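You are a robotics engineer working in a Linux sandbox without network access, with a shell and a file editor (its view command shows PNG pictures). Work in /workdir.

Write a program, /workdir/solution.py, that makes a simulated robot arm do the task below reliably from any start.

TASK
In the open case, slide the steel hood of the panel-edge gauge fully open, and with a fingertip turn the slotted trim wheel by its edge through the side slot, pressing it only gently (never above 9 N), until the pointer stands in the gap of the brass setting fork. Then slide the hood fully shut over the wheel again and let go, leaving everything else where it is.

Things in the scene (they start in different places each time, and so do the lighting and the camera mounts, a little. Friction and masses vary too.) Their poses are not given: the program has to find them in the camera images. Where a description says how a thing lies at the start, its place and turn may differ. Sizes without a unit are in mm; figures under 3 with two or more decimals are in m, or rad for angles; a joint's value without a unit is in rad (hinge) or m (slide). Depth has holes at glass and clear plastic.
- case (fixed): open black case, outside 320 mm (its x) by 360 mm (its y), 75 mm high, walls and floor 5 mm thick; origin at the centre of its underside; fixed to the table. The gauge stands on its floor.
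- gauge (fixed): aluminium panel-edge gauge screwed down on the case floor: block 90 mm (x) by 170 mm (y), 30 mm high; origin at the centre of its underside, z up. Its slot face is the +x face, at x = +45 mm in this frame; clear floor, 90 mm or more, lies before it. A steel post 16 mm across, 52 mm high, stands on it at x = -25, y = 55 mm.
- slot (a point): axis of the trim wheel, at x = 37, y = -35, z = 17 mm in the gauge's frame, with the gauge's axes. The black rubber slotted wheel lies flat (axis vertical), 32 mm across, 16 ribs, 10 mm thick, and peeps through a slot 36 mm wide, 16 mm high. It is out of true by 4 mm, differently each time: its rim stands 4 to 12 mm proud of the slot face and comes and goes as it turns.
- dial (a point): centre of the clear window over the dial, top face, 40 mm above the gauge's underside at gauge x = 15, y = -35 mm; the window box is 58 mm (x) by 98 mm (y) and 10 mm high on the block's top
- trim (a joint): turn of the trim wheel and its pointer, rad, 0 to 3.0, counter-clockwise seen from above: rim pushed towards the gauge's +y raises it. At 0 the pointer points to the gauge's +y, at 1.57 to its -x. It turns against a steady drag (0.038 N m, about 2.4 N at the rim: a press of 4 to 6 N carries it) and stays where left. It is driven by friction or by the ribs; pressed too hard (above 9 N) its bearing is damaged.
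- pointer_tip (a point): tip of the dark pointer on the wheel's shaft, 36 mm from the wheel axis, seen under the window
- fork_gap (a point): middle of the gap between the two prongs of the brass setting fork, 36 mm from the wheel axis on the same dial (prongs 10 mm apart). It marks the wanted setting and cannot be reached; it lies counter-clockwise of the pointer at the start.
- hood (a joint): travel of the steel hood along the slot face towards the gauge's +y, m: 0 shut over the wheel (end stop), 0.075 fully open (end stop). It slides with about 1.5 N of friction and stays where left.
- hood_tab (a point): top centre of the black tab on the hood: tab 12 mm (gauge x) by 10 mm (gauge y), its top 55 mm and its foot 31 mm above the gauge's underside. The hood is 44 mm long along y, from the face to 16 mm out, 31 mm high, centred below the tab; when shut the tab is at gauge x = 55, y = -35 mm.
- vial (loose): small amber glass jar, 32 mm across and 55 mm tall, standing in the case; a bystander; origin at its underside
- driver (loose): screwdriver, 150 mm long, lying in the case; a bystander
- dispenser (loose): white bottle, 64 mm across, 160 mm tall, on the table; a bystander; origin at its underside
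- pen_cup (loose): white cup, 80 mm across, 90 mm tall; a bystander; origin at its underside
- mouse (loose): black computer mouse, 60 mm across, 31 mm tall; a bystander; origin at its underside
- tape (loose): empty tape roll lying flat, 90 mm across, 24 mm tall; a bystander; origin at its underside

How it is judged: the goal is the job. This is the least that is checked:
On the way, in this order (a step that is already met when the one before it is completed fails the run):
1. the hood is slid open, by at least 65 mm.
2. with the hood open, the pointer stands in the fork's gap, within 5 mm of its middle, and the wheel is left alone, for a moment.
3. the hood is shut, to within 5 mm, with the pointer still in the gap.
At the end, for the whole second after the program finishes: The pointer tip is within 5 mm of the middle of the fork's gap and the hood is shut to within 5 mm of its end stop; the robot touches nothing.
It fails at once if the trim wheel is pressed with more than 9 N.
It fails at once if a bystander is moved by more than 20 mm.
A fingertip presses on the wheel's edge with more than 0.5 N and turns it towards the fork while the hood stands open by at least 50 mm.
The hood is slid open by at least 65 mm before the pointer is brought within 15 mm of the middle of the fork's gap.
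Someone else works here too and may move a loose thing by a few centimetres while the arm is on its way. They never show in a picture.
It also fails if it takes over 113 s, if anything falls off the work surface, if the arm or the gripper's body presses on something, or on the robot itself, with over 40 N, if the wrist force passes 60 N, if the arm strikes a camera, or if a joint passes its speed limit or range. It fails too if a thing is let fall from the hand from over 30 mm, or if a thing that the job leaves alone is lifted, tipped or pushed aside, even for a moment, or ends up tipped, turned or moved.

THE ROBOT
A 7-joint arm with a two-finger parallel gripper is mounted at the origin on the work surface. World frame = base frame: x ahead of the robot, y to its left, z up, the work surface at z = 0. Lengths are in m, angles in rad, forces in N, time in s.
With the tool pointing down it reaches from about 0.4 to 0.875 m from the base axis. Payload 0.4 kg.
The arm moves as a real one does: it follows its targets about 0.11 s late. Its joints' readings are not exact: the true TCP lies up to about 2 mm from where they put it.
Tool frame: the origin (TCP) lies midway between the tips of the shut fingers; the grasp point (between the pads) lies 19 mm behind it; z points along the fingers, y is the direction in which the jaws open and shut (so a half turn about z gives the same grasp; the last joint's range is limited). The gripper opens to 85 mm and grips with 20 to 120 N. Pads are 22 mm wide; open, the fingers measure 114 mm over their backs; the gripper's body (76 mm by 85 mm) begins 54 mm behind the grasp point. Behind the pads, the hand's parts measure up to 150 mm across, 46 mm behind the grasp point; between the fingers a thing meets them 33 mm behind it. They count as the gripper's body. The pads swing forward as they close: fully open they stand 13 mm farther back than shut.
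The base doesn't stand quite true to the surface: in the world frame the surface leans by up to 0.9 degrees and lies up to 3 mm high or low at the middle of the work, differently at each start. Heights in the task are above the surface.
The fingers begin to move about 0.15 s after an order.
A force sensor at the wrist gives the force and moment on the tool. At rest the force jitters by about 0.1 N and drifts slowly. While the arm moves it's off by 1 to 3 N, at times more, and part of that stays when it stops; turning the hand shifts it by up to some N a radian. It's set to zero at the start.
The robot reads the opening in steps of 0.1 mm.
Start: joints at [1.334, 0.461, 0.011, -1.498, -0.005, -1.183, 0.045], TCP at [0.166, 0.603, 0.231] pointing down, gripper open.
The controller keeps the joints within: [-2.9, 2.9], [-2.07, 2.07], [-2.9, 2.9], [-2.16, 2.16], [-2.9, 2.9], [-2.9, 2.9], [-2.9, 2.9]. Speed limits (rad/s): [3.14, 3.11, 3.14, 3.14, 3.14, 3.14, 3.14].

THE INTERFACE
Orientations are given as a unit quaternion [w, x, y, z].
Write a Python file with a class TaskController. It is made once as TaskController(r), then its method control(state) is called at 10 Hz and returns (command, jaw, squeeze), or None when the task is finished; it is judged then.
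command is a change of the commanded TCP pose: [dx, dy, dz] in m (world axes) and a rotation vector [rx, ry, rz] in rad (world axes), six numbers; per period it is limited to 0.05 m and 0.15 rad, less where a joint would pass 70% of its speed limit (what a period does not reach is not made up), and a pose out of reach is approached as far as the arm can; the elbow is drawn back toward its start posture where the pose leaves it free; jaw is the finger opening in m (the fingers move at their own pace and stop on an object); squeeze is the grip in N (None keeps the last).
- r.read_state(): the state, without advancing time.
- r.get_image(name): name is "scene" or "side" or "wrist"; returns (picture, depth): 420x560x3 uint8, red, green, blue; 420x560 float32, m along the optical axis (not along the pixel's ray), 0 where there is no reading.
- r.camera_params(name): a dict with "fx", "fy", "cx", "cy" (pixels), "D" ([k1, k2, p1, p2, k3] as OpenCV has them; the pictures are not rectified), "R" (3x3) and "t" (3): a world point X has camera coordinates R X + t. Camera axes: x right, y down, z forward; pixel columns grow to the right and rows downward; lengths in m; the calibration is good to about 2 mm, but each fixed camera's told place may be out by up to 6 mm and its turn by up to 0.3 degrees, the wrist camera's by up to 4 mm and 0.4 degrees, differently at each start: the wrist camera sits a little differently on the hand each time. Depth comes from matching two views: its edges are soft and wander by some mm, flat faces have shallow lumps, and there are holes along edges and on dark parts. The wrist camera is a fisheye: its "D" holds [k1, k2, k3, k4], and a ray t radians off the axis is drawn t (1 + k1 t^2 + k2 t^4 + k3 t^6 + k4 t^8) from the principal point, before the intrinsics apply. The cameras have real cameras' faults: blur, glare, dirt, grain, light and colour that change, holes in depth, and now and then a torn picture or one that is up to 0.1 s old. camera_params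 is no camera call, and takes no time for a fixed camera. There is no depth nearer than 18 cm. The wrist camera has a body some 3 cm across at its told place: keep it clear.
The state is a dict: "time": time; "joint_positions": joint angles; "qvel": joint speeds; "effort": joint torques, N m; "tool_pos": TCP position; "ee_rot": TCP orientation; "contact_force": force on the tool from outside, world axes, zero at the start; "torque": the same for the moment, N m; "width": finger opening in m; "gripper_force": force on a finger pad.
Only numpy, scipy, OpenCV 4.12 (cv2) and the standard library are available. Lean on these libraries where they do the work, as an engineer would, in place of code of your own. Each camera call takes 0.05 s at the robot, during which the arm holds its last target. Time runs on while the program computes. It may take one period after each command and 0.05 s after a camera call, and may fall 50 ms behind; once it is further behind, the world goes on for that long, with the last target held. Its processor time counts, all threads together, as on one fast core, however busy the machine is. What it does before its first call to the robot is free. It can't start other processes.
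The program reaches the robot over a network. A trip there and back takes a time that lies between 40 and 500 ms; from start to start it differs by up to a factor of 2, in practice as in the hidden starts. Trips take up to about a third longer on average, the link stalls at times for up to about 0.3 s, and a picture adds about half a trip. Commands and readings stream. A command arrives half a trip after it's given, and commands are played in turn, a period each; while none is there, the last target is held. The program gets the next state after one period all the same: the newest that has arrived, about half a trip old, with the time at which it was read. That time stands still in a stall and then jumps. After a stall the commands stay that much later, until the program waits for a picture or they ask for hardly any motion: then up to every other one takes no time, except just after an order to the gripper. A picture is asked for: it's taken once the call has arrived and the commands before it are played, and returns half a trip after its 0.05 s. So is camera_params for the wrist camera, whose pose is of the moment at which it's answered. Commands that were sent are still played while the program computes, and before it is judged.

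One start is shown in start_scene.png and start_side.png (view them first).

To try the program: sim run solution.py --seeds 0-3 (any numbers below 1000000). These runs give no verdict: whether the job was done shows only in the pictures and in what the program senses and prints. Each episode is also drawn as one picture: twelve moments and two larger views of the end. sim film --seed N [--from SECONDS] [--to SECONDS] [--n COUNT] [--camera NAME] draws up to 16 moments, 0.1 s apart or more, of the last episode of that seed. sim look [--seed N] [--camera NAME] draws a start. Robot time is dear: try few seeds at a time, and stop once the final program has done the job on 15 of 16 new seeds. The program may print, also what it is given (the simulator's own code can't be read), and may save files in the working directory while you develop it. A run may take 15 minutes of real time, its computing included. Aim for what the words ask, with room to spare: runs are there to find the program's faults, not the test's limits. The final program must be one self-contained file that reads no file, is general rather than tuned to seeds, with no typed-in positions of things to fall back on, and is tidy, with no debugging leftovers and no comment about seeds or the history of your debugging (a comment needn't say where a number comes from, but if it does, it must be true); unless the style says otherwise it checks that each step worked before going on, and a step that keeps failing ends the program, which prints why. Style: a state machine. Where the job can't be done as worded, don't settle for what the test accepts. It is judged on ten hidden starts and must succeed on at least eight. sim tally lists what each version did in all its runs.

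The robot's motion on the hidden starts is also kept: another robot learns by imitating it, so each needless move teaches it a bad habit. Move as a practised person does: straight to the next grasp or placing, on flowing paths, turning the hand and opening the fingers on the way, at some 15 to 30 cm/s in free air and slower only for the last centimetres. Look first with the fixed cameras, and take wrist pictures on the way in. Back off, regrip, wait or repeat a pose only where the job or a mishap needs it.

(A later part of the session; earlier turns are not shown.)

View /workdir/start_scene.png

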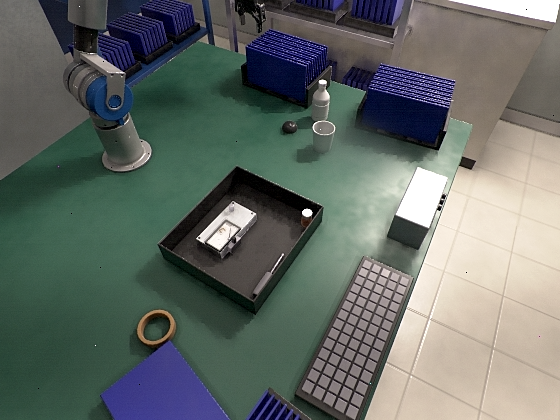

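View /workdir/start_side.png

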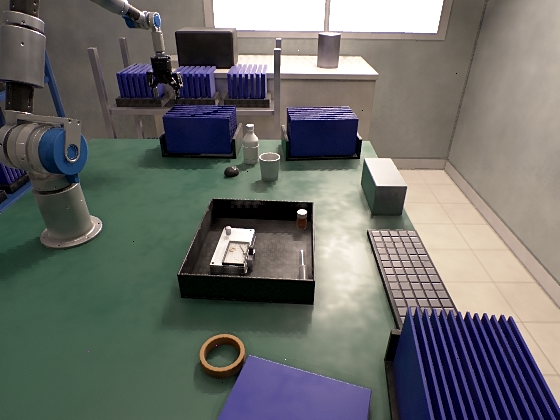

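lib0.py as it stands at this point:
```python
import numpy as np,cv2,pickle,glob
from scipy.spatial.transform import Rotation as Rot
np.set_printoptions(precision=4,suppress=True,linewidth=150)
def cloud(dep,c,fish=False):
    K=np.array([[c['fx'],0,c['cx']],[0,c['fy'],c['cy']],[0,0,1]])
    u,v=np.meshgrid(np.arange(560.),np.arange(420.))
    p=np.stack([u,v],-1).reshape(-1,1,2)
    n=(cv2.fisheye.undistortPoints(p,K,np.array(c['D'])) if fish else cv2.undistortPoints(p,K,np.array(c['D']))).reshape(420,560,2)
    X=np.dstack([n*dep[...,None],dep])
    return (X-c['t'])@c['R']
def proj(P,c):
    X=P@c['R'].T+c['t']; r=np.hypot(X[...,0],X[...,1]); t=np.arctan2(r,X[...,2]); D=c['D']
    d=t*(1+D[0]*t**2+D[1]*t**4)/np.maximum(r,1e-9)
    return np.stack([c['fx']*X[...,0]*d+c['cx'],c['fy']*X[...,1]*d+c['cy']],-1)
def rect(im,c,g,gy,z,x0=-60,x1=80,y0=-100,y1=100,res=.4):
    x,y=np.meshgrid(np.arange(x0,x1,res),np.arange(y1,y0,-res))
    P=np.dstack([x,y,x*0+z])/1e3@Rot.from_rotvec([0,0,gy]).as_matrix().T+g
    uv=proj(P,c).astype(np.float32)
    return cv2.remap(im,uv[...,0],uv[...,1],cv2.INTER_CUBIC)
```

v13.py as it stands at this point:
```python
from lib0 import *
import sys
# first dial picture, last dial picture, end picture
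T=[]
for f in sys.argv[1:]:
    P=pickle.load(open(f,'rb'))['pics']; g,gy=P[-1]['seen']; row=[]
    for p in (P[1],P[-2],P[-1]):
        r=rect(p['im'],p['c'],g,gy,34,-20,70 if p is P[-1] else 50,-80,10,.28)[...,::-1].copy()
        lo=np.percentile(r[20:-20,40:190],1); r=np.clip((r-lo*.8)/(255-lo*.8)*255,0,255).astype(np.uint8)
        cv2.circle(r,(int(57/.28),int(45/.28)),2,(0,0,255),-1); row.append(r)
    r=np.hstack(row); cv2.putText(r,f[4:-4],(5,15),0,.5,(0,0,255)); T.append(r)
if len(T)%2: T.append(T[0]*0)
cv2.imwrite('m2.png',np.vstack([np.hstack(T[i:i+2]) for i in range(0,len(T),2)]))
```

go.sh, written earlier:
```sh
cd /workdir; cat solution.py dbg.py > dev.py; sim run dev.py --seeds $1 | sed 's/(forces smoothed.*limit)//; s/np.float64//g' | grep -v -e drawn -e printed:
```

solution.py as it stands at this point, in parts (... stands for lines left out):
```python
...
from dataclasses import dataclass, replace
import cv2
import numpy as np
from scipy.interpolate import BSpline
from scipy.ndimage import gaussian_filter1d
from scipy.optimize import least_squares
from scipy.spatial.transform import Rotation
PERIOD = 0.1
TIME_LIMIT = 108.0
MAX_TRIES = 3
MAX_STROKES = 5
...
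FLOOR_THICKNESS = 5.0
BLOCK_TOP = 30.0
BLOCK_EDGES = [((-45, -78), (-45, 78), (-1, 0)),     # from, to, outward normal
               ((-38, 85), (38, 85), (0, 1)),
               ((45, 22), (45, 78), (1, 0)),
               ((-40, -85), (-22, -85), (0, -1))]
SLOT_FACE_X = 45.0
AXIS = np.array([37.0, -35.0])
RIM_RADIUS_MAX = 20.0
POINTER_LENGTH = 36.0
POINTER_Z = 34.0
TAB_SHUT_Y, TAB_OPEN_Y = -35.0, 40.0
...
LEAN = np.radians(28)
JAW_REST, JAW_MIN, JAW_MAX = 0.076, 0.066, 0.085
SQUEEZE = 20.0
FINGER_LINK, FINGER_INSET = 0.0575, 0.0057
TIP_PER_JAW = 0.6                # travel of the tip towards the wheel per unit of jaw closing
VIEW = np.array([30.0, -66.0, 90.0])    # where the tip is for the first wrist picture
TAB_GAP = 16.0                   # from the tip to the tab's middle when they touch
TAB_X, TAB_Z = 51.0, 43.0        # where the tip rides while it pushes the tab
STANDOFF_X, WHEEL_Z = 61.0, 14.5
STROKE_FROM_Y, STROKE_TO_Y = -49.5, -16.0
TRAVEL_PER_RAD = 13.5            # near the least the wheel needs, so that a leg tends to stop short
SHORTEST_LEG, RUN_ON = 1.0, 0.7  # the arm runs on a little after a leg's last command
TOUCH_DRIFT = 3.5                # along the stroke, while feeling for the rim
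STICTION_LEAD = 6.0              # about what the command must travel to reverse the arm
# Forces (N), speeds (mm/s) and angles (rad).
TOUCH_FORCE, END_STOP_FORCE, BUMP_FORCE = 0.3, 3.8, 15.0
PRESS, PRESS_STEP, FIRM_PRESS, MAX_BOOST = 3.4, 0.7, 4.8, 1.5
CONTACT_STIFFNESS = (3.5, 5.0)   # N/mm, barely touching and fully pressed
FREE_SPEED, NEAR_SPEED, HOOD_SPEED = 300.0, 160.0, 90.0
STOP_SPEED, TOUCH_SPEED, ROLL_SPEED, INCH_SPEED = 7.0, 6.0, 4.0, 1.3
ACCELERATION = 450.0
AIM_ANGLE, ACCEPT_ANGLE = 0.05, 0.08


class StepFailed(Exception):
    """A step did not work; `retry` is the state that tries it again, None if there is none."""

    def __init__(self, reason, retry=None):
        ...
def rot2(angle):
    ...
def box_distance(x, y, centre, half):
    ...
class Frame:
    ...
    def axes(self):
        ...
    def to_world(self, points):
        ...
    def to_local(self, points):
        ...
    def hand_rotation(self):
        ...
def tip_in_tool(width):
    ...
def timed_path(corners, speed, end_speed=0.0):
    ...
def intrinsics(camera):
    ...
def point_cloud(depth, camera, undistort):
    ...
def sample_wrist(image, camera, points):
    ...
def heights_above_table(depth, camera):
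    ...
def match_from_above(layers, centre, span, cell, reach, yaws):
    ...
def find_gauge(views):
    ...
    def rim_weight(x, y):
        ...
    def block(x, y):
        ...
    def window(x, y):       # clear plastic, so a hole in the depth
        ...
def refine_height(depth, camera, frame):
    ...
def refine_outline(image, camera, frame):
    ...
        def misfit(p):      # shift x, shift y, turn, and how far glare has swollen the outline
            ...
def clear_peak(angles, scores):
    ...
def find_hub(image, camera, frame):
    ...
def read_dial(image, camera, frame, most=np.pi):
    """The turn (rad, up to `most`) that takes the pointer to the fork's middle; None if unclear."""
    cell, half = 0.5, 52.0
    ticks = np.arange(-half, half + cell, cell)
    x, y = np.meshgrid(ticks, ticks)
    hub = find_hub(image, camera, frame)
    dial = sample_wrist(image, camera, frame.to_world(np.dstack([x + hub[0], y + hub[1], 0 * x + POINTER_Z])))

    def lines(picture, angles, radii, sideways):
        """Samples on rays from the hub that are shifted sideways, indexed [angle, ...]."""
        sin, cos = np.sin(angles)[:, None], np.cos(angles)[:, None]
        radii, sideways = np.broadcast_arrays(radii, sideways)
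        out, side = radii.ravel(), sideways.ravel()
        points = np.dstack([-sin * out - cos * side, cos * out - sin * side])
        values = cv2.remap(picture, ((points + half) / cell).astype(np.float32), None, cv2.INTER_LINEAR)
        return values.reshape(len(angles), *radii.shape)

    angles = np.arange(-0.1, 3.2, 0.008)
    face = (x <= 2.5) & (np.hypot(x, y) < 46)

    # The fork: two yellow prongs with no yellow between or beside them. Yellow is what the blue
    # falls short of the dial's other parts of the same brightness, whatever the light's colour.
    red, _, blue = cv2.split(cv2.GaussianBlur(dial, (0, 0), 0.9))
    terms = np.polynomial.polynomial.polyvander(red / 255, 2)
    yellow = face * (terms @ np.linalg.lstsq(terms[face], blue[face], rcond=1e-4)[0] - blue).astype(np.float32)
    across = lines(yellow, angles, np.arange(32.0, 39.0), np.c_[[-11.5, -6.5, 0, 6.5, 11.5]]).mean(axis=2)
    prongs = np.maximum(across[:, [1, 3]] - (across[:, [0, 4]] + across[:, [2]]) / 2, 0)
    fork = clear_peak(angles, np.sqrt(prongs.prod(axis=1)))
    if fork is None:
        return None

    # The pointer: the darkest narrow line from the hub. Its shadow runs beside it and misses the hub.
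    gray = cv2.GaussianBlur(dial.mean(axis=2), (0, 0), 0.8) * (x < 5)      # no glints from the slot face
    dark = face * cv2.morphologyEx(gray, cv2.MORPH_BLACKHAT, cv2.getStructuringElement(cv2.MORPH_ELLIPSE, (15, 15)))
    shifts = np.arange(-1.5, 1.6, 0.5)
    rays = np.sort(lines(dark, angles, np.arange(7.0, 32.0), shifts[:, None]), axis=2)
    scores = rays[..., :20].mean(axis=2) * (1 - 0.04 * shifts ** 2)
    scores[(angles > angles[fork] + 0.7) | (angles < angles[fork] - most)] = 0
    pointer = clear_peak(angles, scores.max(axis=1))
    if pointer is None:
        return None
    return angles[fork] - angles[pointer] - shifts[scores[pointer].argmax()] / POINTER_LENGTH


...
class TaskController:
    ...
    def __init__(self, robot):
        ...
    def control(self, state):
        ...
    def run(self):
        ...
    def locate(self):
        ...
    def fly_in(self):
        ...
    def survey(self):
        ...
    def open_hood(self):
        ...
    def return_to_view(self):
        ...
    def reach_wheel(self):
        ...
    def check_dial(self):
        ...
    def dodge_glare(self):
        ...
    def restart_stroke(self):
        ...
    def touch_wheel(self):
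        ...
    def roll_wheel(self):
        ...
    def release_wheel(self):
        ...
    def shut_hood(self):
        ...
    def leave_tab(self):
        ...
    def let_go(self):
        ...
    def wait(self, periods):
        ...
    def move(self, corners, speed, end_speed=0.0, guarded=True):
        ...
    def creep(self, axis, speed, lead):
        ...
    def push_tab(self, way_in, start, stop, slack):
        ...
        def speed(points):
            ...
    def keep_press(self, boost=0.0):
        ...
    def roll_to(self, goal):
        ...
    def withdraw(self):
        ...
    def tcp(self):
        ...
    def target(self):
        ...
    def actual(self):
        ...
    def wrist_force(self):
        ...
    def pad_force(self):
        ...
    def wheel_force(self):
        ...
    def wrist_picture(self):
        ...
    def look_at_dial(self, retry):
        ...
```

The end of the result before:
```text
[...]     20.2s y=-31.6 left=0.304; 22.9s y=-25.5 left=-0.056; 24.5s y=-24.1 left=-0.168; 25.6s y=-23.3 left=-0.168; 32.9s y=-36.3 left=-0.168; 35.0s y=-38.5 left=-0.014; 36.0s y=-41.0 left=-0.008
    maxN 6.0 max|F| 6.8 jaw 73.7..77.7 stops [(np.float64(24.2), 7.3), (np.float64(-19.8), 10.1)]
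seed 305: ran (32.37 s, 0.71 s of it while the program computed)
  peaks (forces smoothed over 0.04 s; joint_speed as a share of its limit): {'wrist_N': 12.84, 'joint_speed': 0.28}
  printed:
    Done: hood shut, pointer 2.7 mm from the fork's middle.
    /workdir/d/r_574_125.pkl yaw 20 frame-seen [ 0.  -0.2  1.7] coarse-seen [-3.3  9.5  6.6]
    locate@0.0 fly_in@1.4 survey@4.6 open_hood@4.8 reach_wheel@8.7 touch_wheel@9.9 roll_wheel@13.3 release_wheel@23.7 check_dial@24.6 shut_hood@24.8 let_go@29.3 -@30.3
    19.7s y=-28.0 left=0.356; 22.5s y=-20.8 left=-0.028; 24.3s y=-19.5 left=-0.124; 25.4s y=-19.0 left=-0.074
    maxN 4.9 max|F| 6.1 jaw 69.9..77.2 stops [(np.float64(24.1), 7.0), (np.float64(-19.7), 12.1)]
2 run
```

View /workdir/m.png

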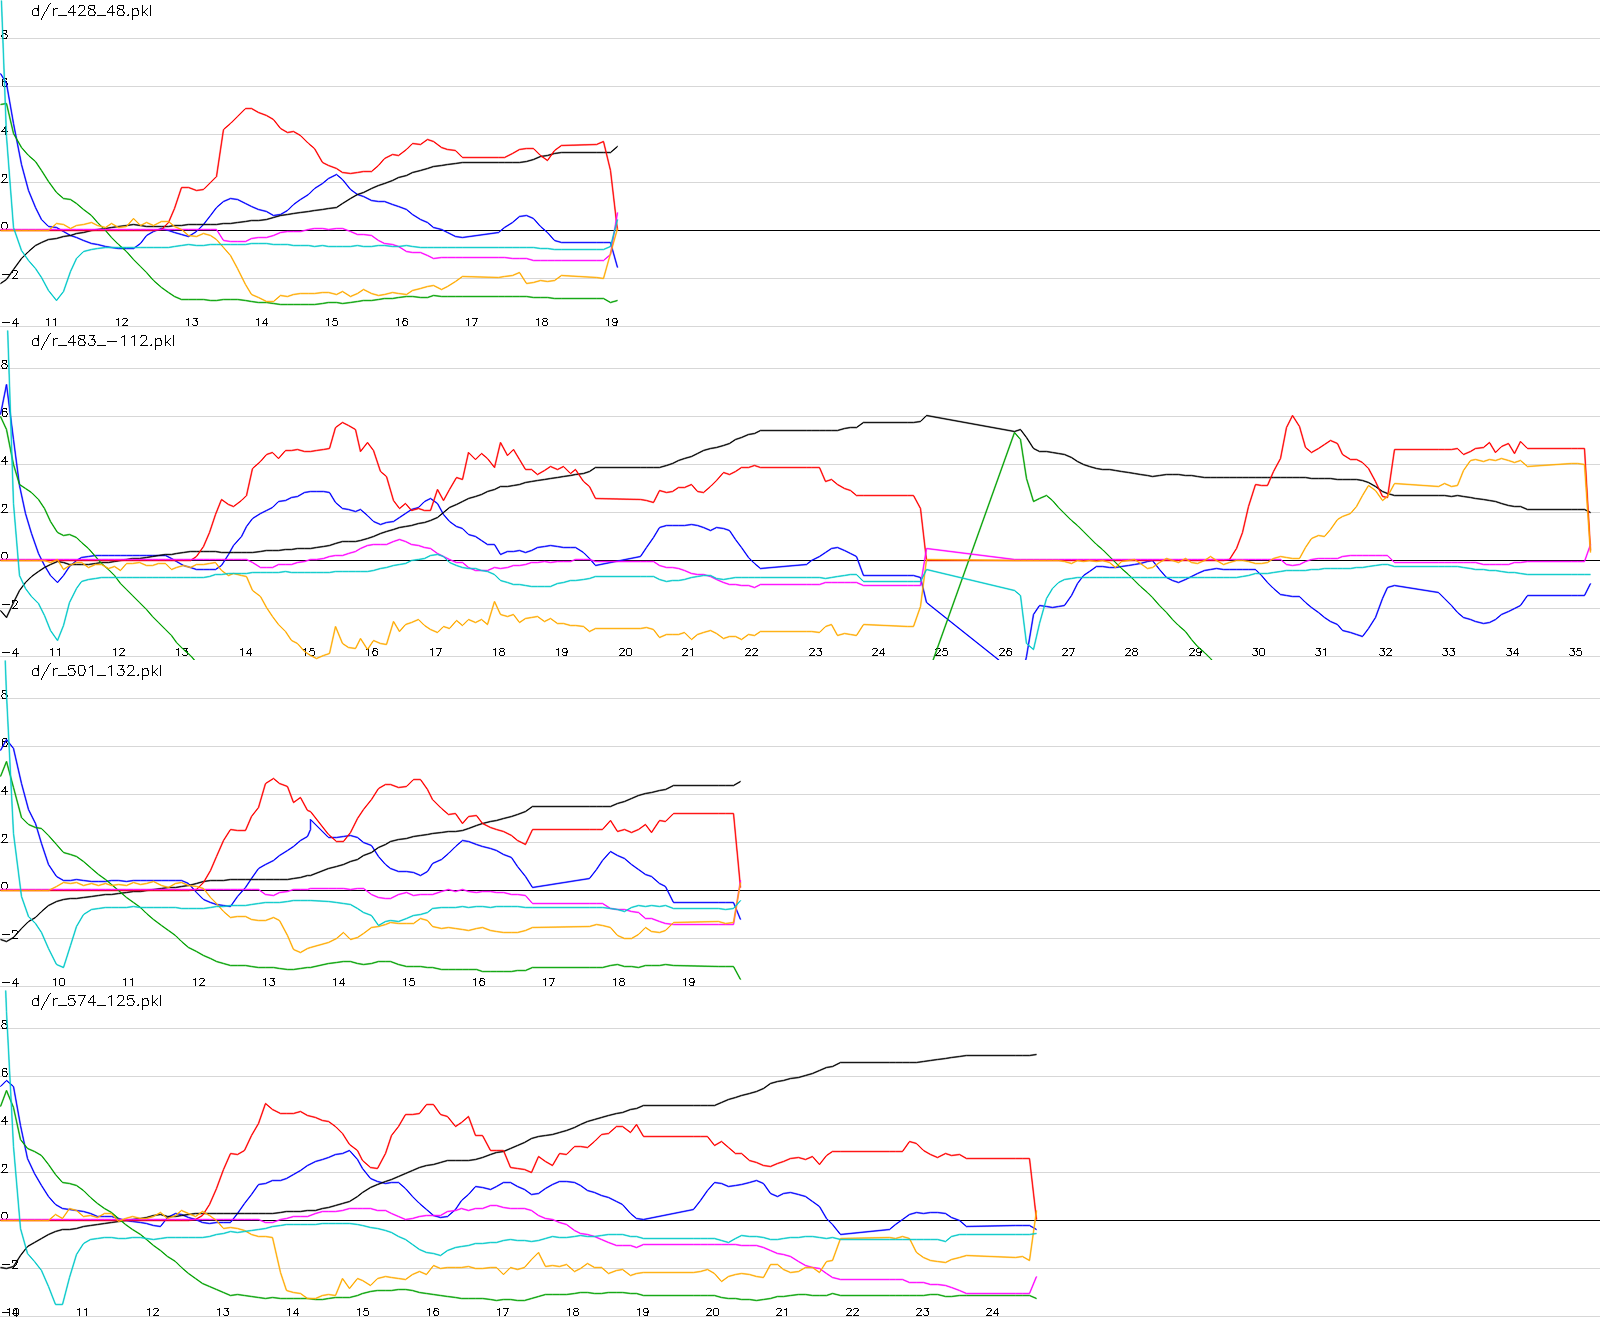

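```bash
cd /workdir; cat > v19.py <<'E'
from lib0 import *
src=open('solution.py').read().replace("    return angles[fork] - angles[pointer]","    global DBG; DBG=(dial,yellow,angles[fork],angles[pointer],shifts[scores[pointer].argmax()])\n    return angles[fork] - angles[pointer]")
exec(src); T=[]
for f,ii in (('d/r_574_125.pkl',(-3,-2,-1)),('d/b/r_574_125.pkl',(2,3))):
  P=pickle.load(open(f,'rb'))['pics']
  for i in ii:
    p=P[i]; r=read_dial(p['im'],p['c'],Frame(*P[-1]['seen'])); d,yl,fa,pa,sh=DBG
    v=cv2.resize(np.vstack([np.dstack([np.clip(128+2*yl,0,255)]*3),d[...,::-1]]).astype(np.uint8),None,fx=3,fy=3,interpolation=cv2.INTER_CUBIC)
    pt=lambda a,r,s,o:(int((-np.sin(a)*r-np.cos(a)*s+52.25)*6),int((np.cos(a)*r-np.sin(a)*s+52.25)*6+o))
    for o in (0,627):
        for s in(-6.5,0,6.5): cv2.circle(v,pt(fa,36,s,o),2,(255,0,0),-1)
        for q in(0,10,20,30,36): cv2.circle(v,pt(pa,q,sh,o),2,(0,0,255),-1)
    v=np.vstack([v[627+160:627+420][::-1],v[160:420][::-1]])[:,:350].copy(); cv2.putText(v,'%.3f'%r,(5,20),0,.6,(0,0,255)); T.append(v)
cv2.imwrite('m.png',np.hstack(T))
E
python3 v19.py
```

View /workdir/m.png

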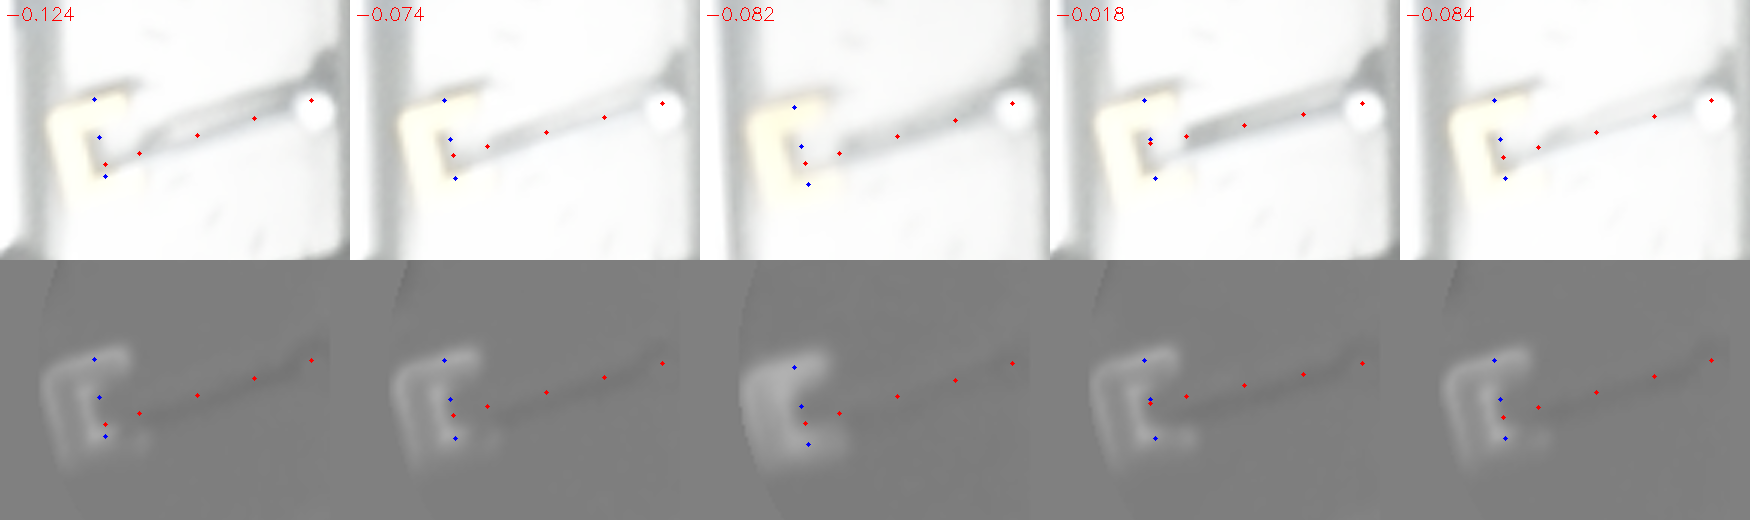

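```bash
cd /workdir; sed -i 's/AIM_ANGLE, ACCEPT_ANGLE = 0.05, 0.08/AIM_ANGLE, ACCEPT_ANGLE = 0.045, 0.07/' solution.py; sed -n 18,66p solution.py; md5sum solution.py; mv d/r_* d/b; bash go.sh 400-407 | grep -v locate@; python3 v13.py d/r_*
```

View /workdir/m2.png

```text

PERIOD = 0.1
TIME_LIMIT = 108.0
MAX_TRIES = 3
MAX_STROKES = 5

# The gauge, in its own frame.
FLOOR_THICKNESS = 5.0
BLOCK_TOP = 30.0
BLOCK_EDGES = [((-45, -78), (-45, 78), (-1, 0)),     # from, to, outward normal
               ((-38, 85), (38, 85), (0, 1)),
               ((45, 22), (45, 78), (1, 0)),
               ((-40, -85), (-22, -85), (0, -1))]
SLOT_FACE_X = 45.0
AXIS = np.array([37.0, -35.0])
RIM_RADIUS_MAX = 20.0
POINTER_LENGTH = 36.0
POINTER_Z = 34.0
TAB_SHUT_Y, TAB_OPEN_Y = -35.0, 40.0

# The hand. "Tip" is the middle of the inner edge of the outer pad's end.
LEAN = np.radians(28)
JAW_REST, JAW_MIN, JAW_MAX = 0.076, 0.066, 0.085
SQUEEZE = 20.0
FINGER_LINK, FINGER_INSET = 0.0575, 0.0057
TIP_PER_JAW = 0.6                # travel of the tip towards the wheel per unit of jaw closing
VIEW = np.array([30.0, -66.0, 90.0])    # where the tip is for the first wrist picture
TAB_GAP = 16.0                   # from the tip to the tab's middle when they touch
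TAB_X, TAB_Z = 51.0, 43.0        # where the tip rides while it pushes the tab
STANDOFF_X, WHEEL_Z = 61.0, 14.5
STROKE_FROM_Y, STROKE_TO_Y = -49.5, -16.0
TRAVEL_PER_RAD = 13.5            # near the least the wheel needs, so that a leg tends to stop short
SHORTEST_LEG, RUN_ON = 1.0, 0.7  # the arm runs on a little after a leg's last command
TOUCH_DRIFT = 3.5                # along the stroke, while feeling for the rim
STICTION_LEAD = 6.0              # about what the command must travel to reverse the arm

# Forces (N), speeds (mm/s) and angles (rad).
TOUCH_FORCE, END_STOP_FORCE, BUMP_FORCE = 0.3, 3.8, 15.0
PRESS, PRESS_STEP, FIRM_PRESS, MAX_BOOST = 3.4, 0.7, 4.8, 1.5
CONTACT_STIFFNESS = (3.5, 5.0)   # N/mm, barely touching and fully pressed
FREE_SPEED, NEAR_SPEED, HOOD_SPEED = 300.0, 160.0, 90.0
STOP_SPEED, TOUCH_SPEED, ROLL_SPEED, INCH_SPEED = 7.0, 6.0, 4.0, 1.3
ACCELERATION = 450.0
AIM_ANGLE, ACCEPT_ANGLE = 0.045, 0.07


class StepFailed(Exception):
    """A step did not work; `retry` is the state that tries it again, None if there is none."""

f6e3ac181ca580aeb0b15eaa09048059  solution.py
seed 400: ran (32.11 s, 1.11 s of it while the program computed)
  peaks : {'wrist_N': 10.81, 'joint_speed': 0.23}
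    Done: hood shut, pointer 1.2 mm from the fork's middle.
    /workdir/d/r_458_114.pkl yaw -18 frame-seen [0.  2.4 1.1] coarse-seen [-5.7  7.3  4.3]
    19.6s y=-28.8 left=0.558; 22.6s y=-21.0 left=0.112; 24.4s y=-19.4 left=-0.034; 25.6s y=-18.9 left=-0.034
    maxN 4.7 max|F| 5.8 jaw 68.6..77.2 stops [((24.2), 8.0), ((-19.7), 8.3)]
seed 401: ran (25.42 s, 1.22 s of it while the program computed)
  peaks : {'wrist_N': 9.04, 'joint_speed': 0.25}
    Done: hood shut, pointer 1.1 mm from the fork's middle.
    /workdir/d/r_532_75.pkl yaw -2 frame-seen [ 0.  -3.3 -0.3] coarse-seen [-4.1  0.6 -1.1]
    16.2s y=-32.9 left=0.262; 17.9s y=-29.4 left=0.038; 18.9s y=-28.0 left=0.030
    maxN 4.5 max|F| 5.2 jaw 72.6..76.0 stops [((24.1), 5.3), ((-19.5), 7.5)]
seed 402: ran (29.15 s, 1.06 s of it while the program computed)
  peaks : {'wrist_N': 8.9, 'joint_speed': 0.26}
    Done: hood shut, pointer 0.3 mm from the fork's middle.
    /workdir/d/r_502_-4.pkl yaw 2 frame-seen [-0.   2.1  1.4] coarse-seen [-2.5  5.5  5.6]
    18.3s y=-28.7 left=0.384; 20.5s y=-23.6 left=0.112; 21.9s y=-22.1 left=0.000; 22.8s y=-21.1 left=0.008
    maxN 4.9 max|F| 5.5 jaw 69.6..76.4 stops [((24.1), 6.6), ((-19.7), 9.0)]
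seed 403: ran (29.42 s, 1.02 s of it while the program computed)
  peaks : {'wrist_N': 9.23, 'joint_speed': 0.31}
    Done: hood shut, pointer 1.5 mm from the fork's middle.
    /workdir/d/r_511_93.pkl yaw 35 frame-seen [-0.  -0.8  0.5] coarse-seen [-6.8  1.5  2.1]
    18.9s y=-29.9 left=0.270; 20.8s y=-26.3 left=0.054; 22.0s y=-25.3 left=-0.026; 23.0s y=-25.0 left=-0.042
    maxN 4.9 max|F| 5.1 jaw 70.8..76.3 stops [((24.2), 8.5), ((-19.8), 8.7)]
seed 404: ran (30.19 s, 0.82 s of it while the program computed)
  peaks : {'wrist_N': 8.88, 'joint_speed': 0.23}
    Done: hood shut, pointer 0.2 mm from the fork's middle.
    /workdir/d/r_560_-107.pkl yaw -22 frame-seen [ 0.  -2.2 -0.3] coarse-seen [-7.4  0.4 -1.3]
    19.1s y=-26.3 left=0.432; 21.5s y=-20.4 left=0.056; 22.8s y=-19.6 left=-0.010; 23.7s y=-18.0 left=0.006
    maxN 4.7 max|F| 5.3 jaw 68.0..76.2 stops [((24.1), 6.3), ((-20.1), 7.4)]
seed 405: ran (28.77 s, 0.97 s of it while the program computed)
  peaks : {'wrist_N': 9.23, 'joint_speed': 0.28}
    Done: hood shut, pointer 1.4 mm from the fork's middle.
    /workdir/d/r_546_17.pkl yaw 16 frame-seen [-0.   2.   0.6] coarse-seen [-3.8  5.6  2.5]
    19.3s y=-28.6 left=0.168; 21.1s y=-26.0 left=0.040; 22.2s y=-25.9 left=0.038
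    maxN 4.6 max|F| 5.5 jaw 71.6..76.3 stops [((24.1), 6.9), ((-19.7), 8.7)]
seed 406: ran (27.97 s, 0.85 s of it while the program computed)
  peaks : {'wrist_N': 8.58, 'joint_speed': 0.24}
    Done: hood shut, pointer 0.8 mm from the fork's middle.
    /workdir/d/r_560_-106.pkl yaw -17 frame-seen [ 0.  -1.1  1.5] coarse-seen [-7.3  6.5  6.1]
    18.7s y=-28.8 left=0.270; 20.6s y=-25.2 left=0.022; 21.5s y=-23.6 left=0.022
    maxN 4.5 max|F| 5.6 jaw 71.9..77.2 stops [((24.1), 6.1), ((-19.6), 7.0)]
seed 407: ran (28.41 s, 0.84 s of it while the program computed)
  peaks : {'wrist_N': 11.14, 'joint_speed': 0.25}
    Done: hood shut, pointer 1.4 mm from the fork's middle.
    /workdir/d/r_419_5.pkl yaw -14 frame-seen [ 0.  -1.4  0.5] coarse-seen [-11.3   2.8   1.9]
    18.4s y=-31.3 left=0.278; 20.7s y=-27.4 left=0.038; 21.7s y=-26.7 left=0.038
    maxN 4.6 max|F| 5.9 jaw 73.5..77.2 stops [((24.1), 7.7), ((-19.7), 9.5)]
8 run
```

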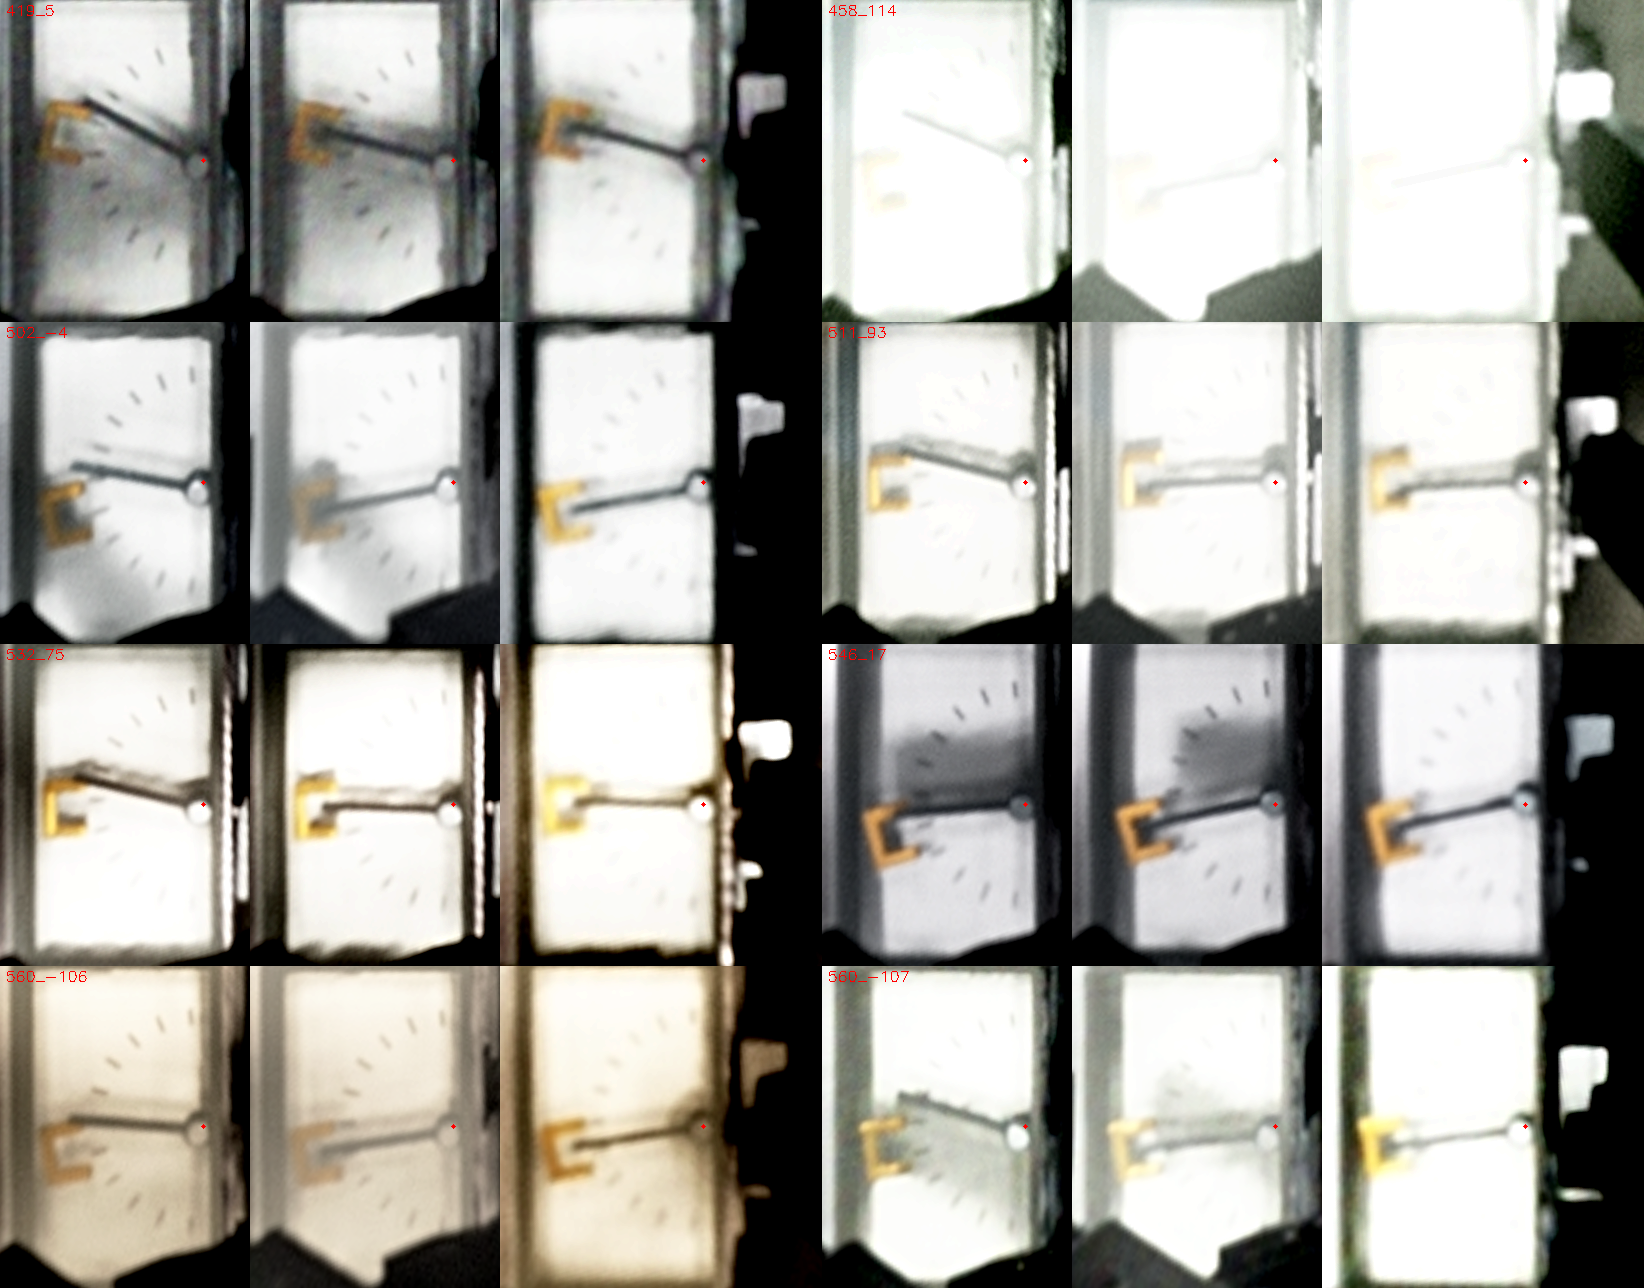

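```bash
cd /workdir; mkdir -p d/c; mv d/r_* d/c; bash go.sh 408-413 | grep -v locate@; python3 v13.py d/r_*; sim run solution.py --seeds 414-415; cp $(ls -t pics/film_*_414.png | head -1) f1.png; cp $(ls -t pics/film_*_415.png | head -1) f2.png; md5sum solution.py; sim tally
```

View /workdir/m2.png

View /workdir/f1.png

View /workdir/f2.png

```text
seed 408: ran (32.99 s, 0.93 s of it while the program computed)
  peaks : {'wrist_N': 12.07, 'joint_speed': 0.28}
    Done: hood shut, pointer 0.3 mm from the fork's middle.
    /workdir/d/r_490_-170.pkl yaw 11 frame-seen [0.  2.6 1.5] coarse-seen [-1.6 14.4  6.1]
    21.3s y=-34.2 left=0.254; 23.5s y=-30.9 left=0.062; 25.0s y=-29.9 left=-0.010; 26.1s y=-29.7 left=-0.008
    maxN 5.3 max|F| 6.8 jaw 73.9..78.1 stops [((24.1), 8.7), ((-19.8), 11.7)]
seed 409: ran (28.97 s, 0.87 s of it while the program computed)
  peaks : {'wrist_N': 12.21, 'joint_speed': 0.31}
    Done: hood shut, pointer 0.9 mm from the fork's middle.
    /workdir/d/r_433_-26.pkl yaw 35 frame-seen [-0.   3.6  1. ] coarse-seen [0.1 5.7 3.9]
    18.5s y=-33.0 left=0.264; 20.4s y=-29.2 left=0.064; 21.7s y=-28.4 left=0.016; 22.6s y=-28.5 left=0.024
    maxN 5.7 max|F| 5.8 jaw 72.4..77.2 stops [((24.1), 7.5), ((-19.7), 11.4)]
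seed 410: ran (28.42 s, 0.86 s of it while the program computed)
  peaks : {'wrist_N': 9.4, 'joint_speed': 0.31}
    Done: hood shut, pointer 0.6 mm from the fork's middle.
    /workdir/d/r_452_88.pkl yaw 27 frame-seen [-0.   4.   1.2] coarse-seen [2.6 6.2 4.9]
    18.1s y=-29.4 left=0.256; 19.9s y=-25.6 left=0.048; 21.2s y=-25.1 left=0.024; 22.1s y=-24.2 left=0.016
    maxN 4.3 max|F| 4.7 jaw 70.1..76.0 stops [((24.1), 7.0), ((-19.7), 9.2)]
seed 411: ran (25.35 s, 0.93 s of it while the program computed)
  peaks : {'wrist_N': 9.21, 'joint_speed': 0.25}
    Done: hood shut, pointer 0.1 mm from the fork's middle.
    /workdir/d/r_524_14.pkl yaw -4 frame-seen [-0.   3.7  0.7] coarse-seen [-8.2  3.9  2.7]
    16.7s y=-35.7 left=0.118; 18.1s y=-34.3 left=0.014; 18.9s y=-32.4 left=-0.002
    maxN 4.6 max|F| 4.8 jaw 73.0..76.0 stops [((24.1), 6.1), ((-19.6), 7.3)]
seed 412: ran (34.42 s, 0.76 s of it while the program computed)
  peaks : {'wrist_N': 11.93, 'joint_speed': 0.32}
    Done: hood shut, pointer 0.9 mm from the fork's middle.
    /workdir/d/r_514_-27.pkl yaw 47 frame-seen [ 0.  -1.9 -0.8] coarse-seen [-1.5  2.9 -3. ]
    23.1s y=-25.9 left=0.344; 25.3s y=-20.9 left=0.080; 26.8s y=-20.0 left=0.016; 27.8s y=-20.2 left=0.024
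    maxN 5.8 max|F| 7.0 jaw 69.5..79.6 stops [((24.2), 9.4), ((-19.8), 10.5)]
seed 413: ran (29.05 s, 0.69 s of it while the program computed)
  peaks : {'wrist_N': 9.7, 'joint_speed': 0.25}
    Done: hood shut, pointer 0.8 mm from the fork's middle.
    /workdir/d/r_439_-4.pkl yaw -21 frame-seen [0.  0.9 0.2] coarse-seen [-10.1   2.2   0.8]
    18.1s y=-27.2 left=0.454; 20.6s y=-21.1 left=0.110; 21.9s y=-19.5 left=0.030; 22.8s y=-18.8 left=0.022
    maxN 4.6 max|F| 6.6 jaw 68.2..77.2 stops [((24.1), 6.6), ((-19.6), 7.9)]
6 run
seed 414: ran (28.96 s, 0.88 s of it while the program computed)
  peaks (forces smoothed over 0.04 s; joint_speed as a share of its limit): {'wrist_N': 11.54, 'joint_speed': 0.29}
  printed:
    Done: hood shut, pointer 0.9 mm from the fork's middle.
seed 415: ran (31.49 s, 0.84 s of it while the program computed)
  peaks (forces smoothed over 0.04 s; joint_speed as a share of its limit): {'wrist_N': 9.92, 'joint_speed': 0.24}
  printed:
    Done: hood shut, pointer 0.9 mm from the fork's middle.
seed 414 drawn, picture: /workdir/pics/film_67_414.png
seed 415 drawn, picture: /workdir/pics/film_67_415.png
2 run
f6e3ac181ca580aeb0b15eaa09048059  solution.py
versions 1-3: 12 runs
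version 4, e3.py: 1 runs, on seeds 1; peak wrist force 7 N, highest fall 0 mm, largest shift of a thing to be left alone 0 mm
version 5, dev.py: 4 runs, on seeds 0-3; peak wrist force 11 N, highest fall 0 mm, largest shift of a thing to be left alone 0 mm
version 6, dev.py: 4 runs, on seeds 4-7; peak wrist force 11 N, highest fall 0 mm, largest shift of a thing to be left alone 0 mm
version 7, rev.py: 2 runs, on seeds 8-9; peak wrist force 10 N, highest fall 0 mm, largest shift of a thing to be left alone 0 mm
version 8, dev.py: 4 runs, on seeds 100-103; peak wrist force 10 N, highest fall 0 mm, largest shift of a thing to be left alone 0 mm
version 9, dev.py: 4 runs, on seeds 100,102,104-105; peak wrist force 11 N, highest fall 0 mm, largest shift of a thing to be left alone 0 mm
version 10, dev.py: 8 runs, on seeds 200-207; peak wrist force 11 N, highest fall 0 mm, largest shift of a thing to be left alone 0 mm
version 11, dev.py: 8 runs, on seeds 300-307; peak wrist force 11 N, highest fall 0 mm, largest shift of a thing to be left alone 0 mm
version 12, dev.py: 2 runs, on seeds 302,307; peak wrist force 11 N, highest fall 0 mm, largest shift of a thing to be left alone 0 mm
version 13, rev.py: 2 runs, on seeds 303,305; peak wrist force 13 N, highest fall 0 mm, largest shift of a thing to be left alone 0 mm
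version 14, dev.py: 14 runs, on seeds 400-413; peak wrist force 12 N, highest fall 0 mm, largest shift of a thing to be left alone 0 mm
version 15, solution.py as it stands: 2 runs, on seeds 414-415; peak wrist force 12 N, highest fall 0 mm, largest shift of a thing to be left alone 0 mm
```

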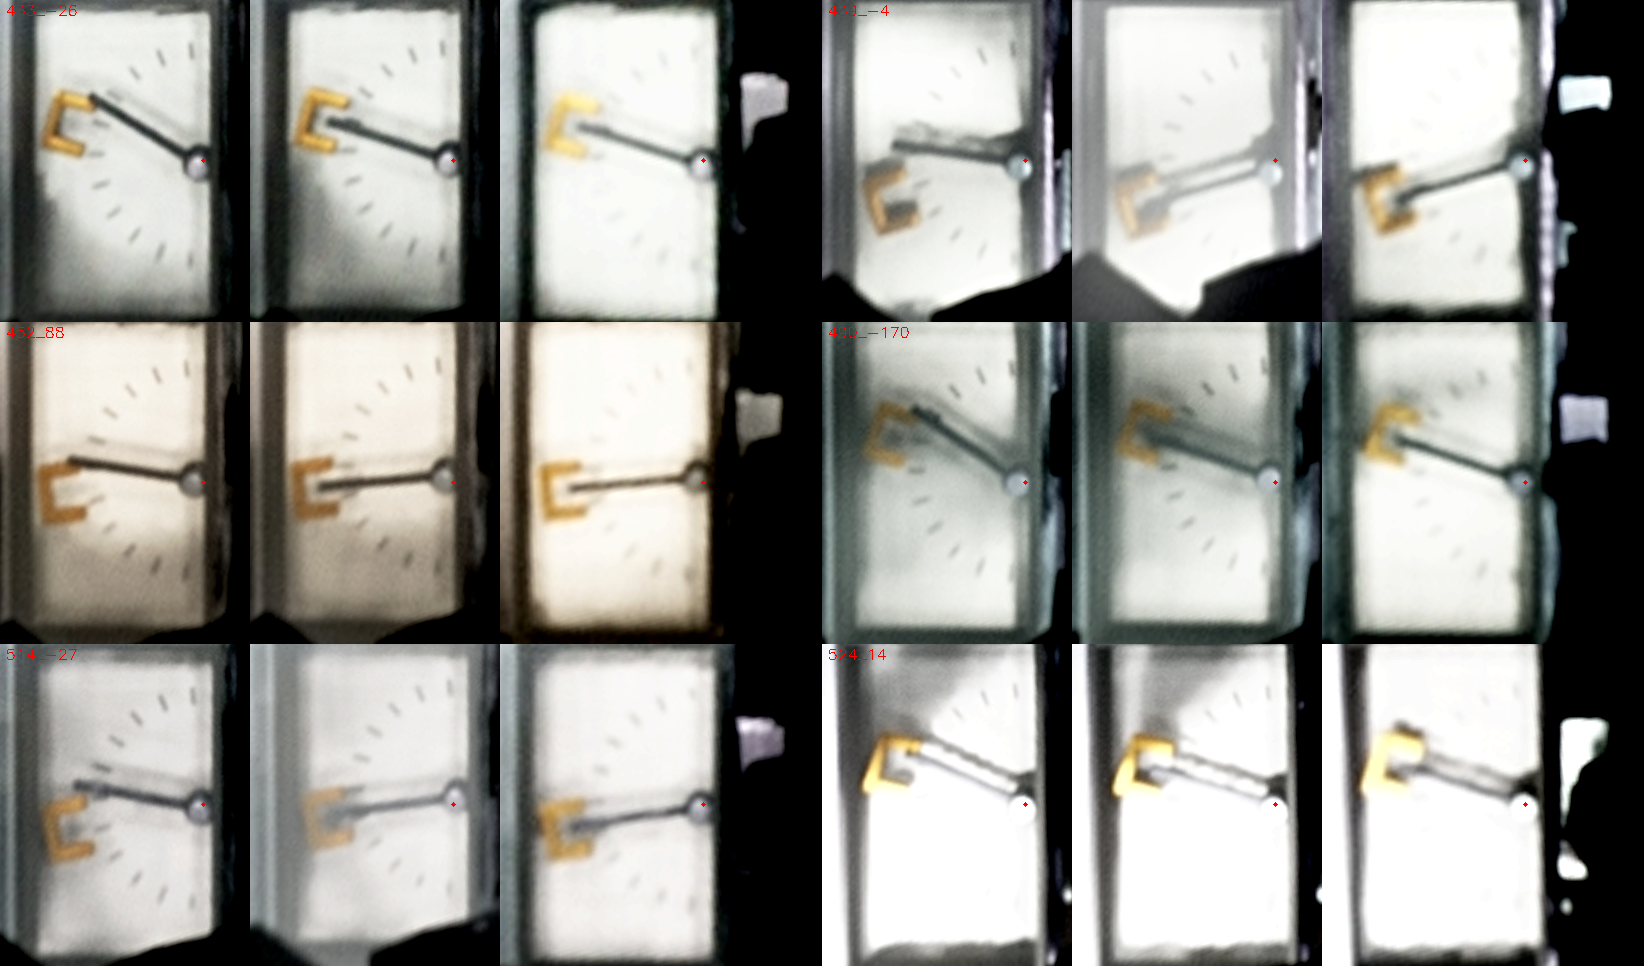

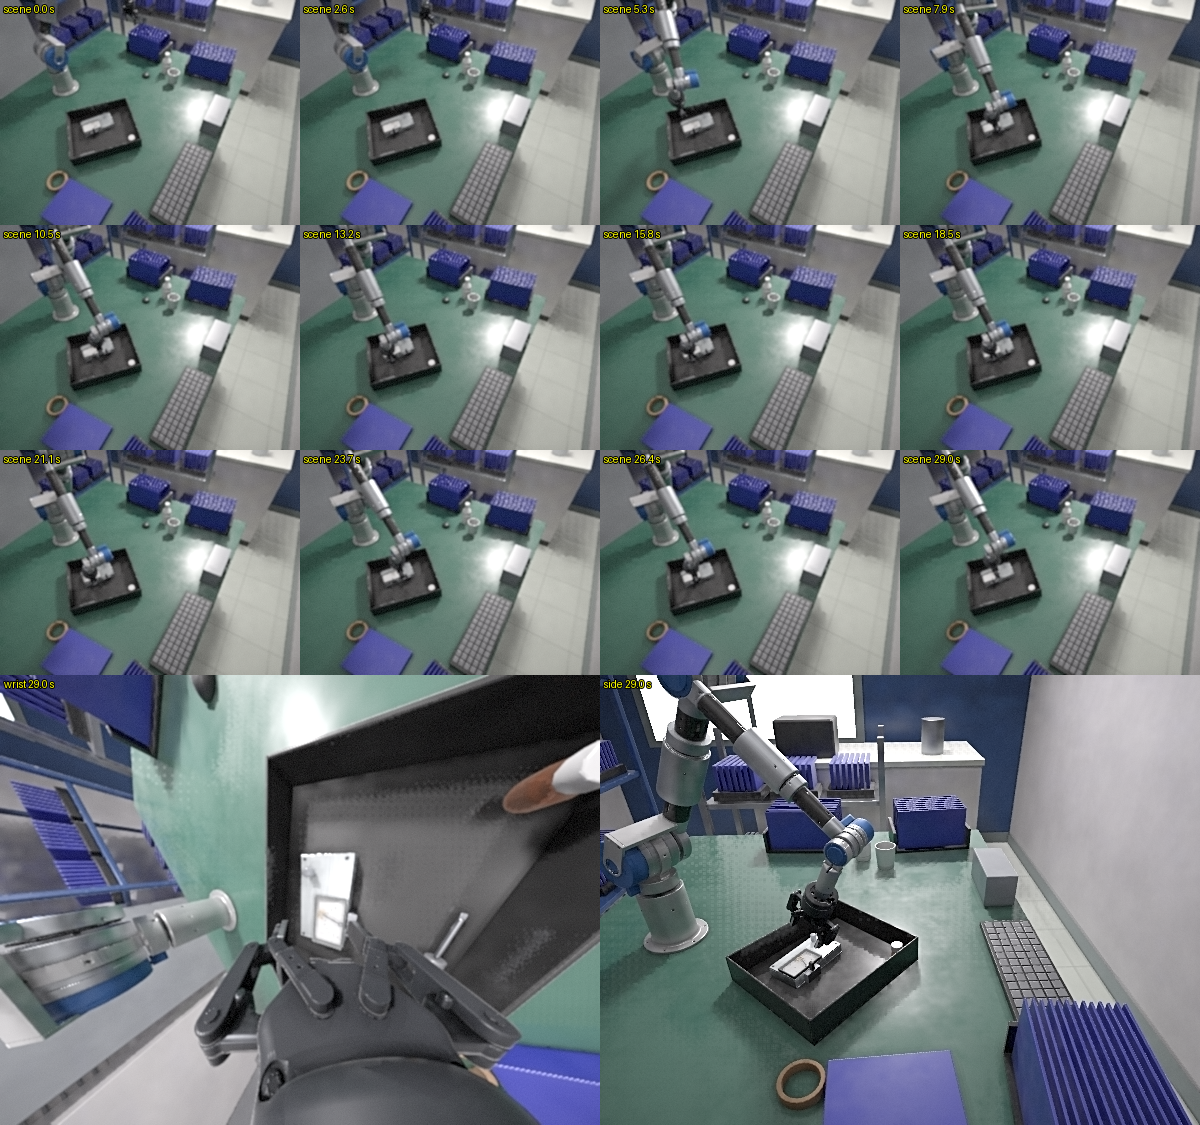

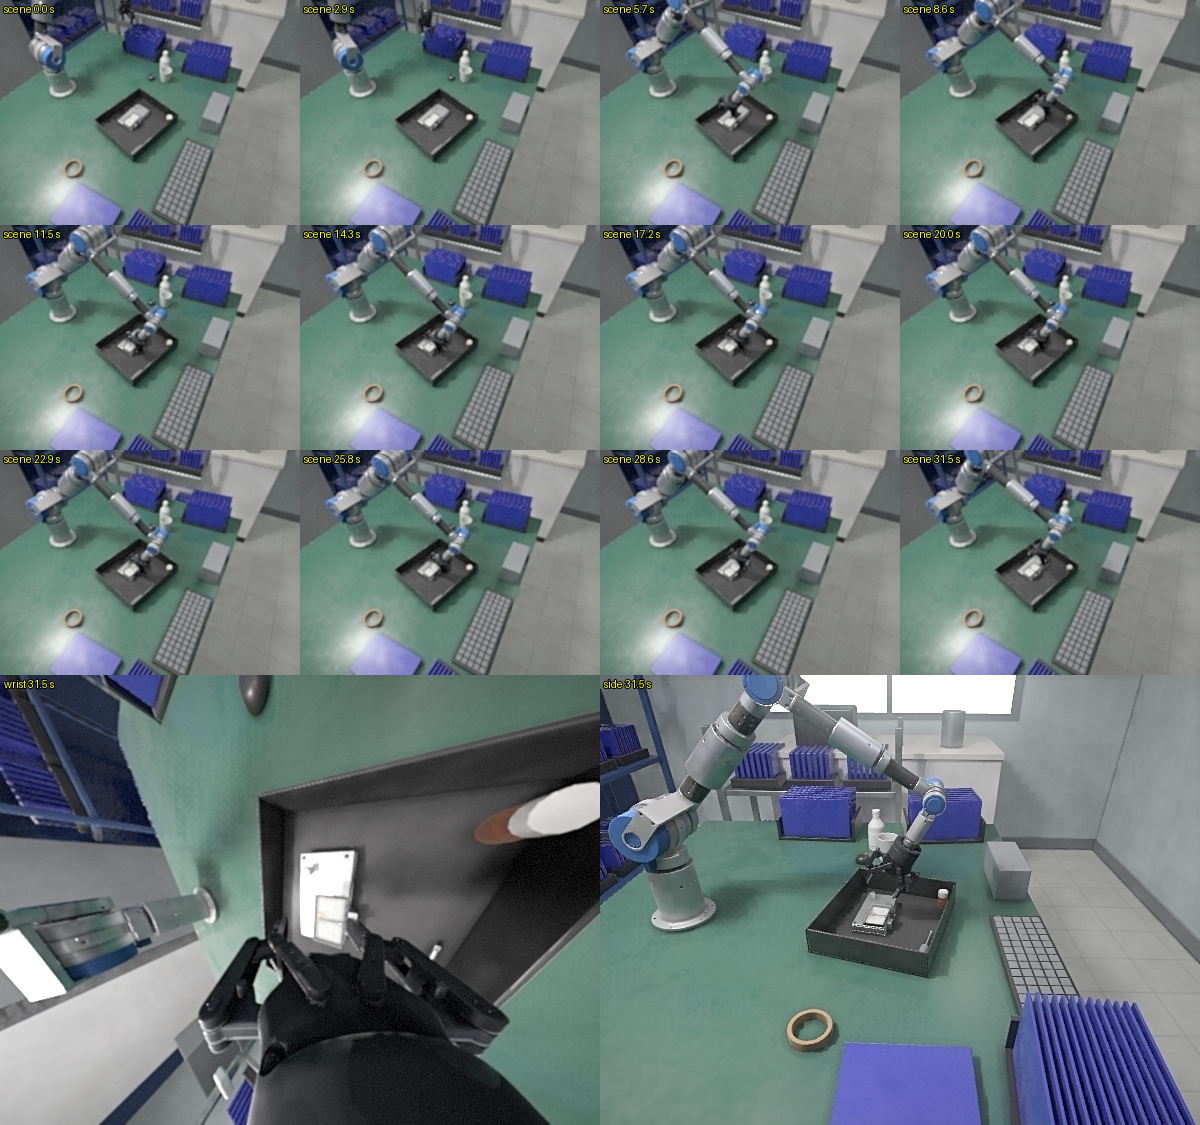

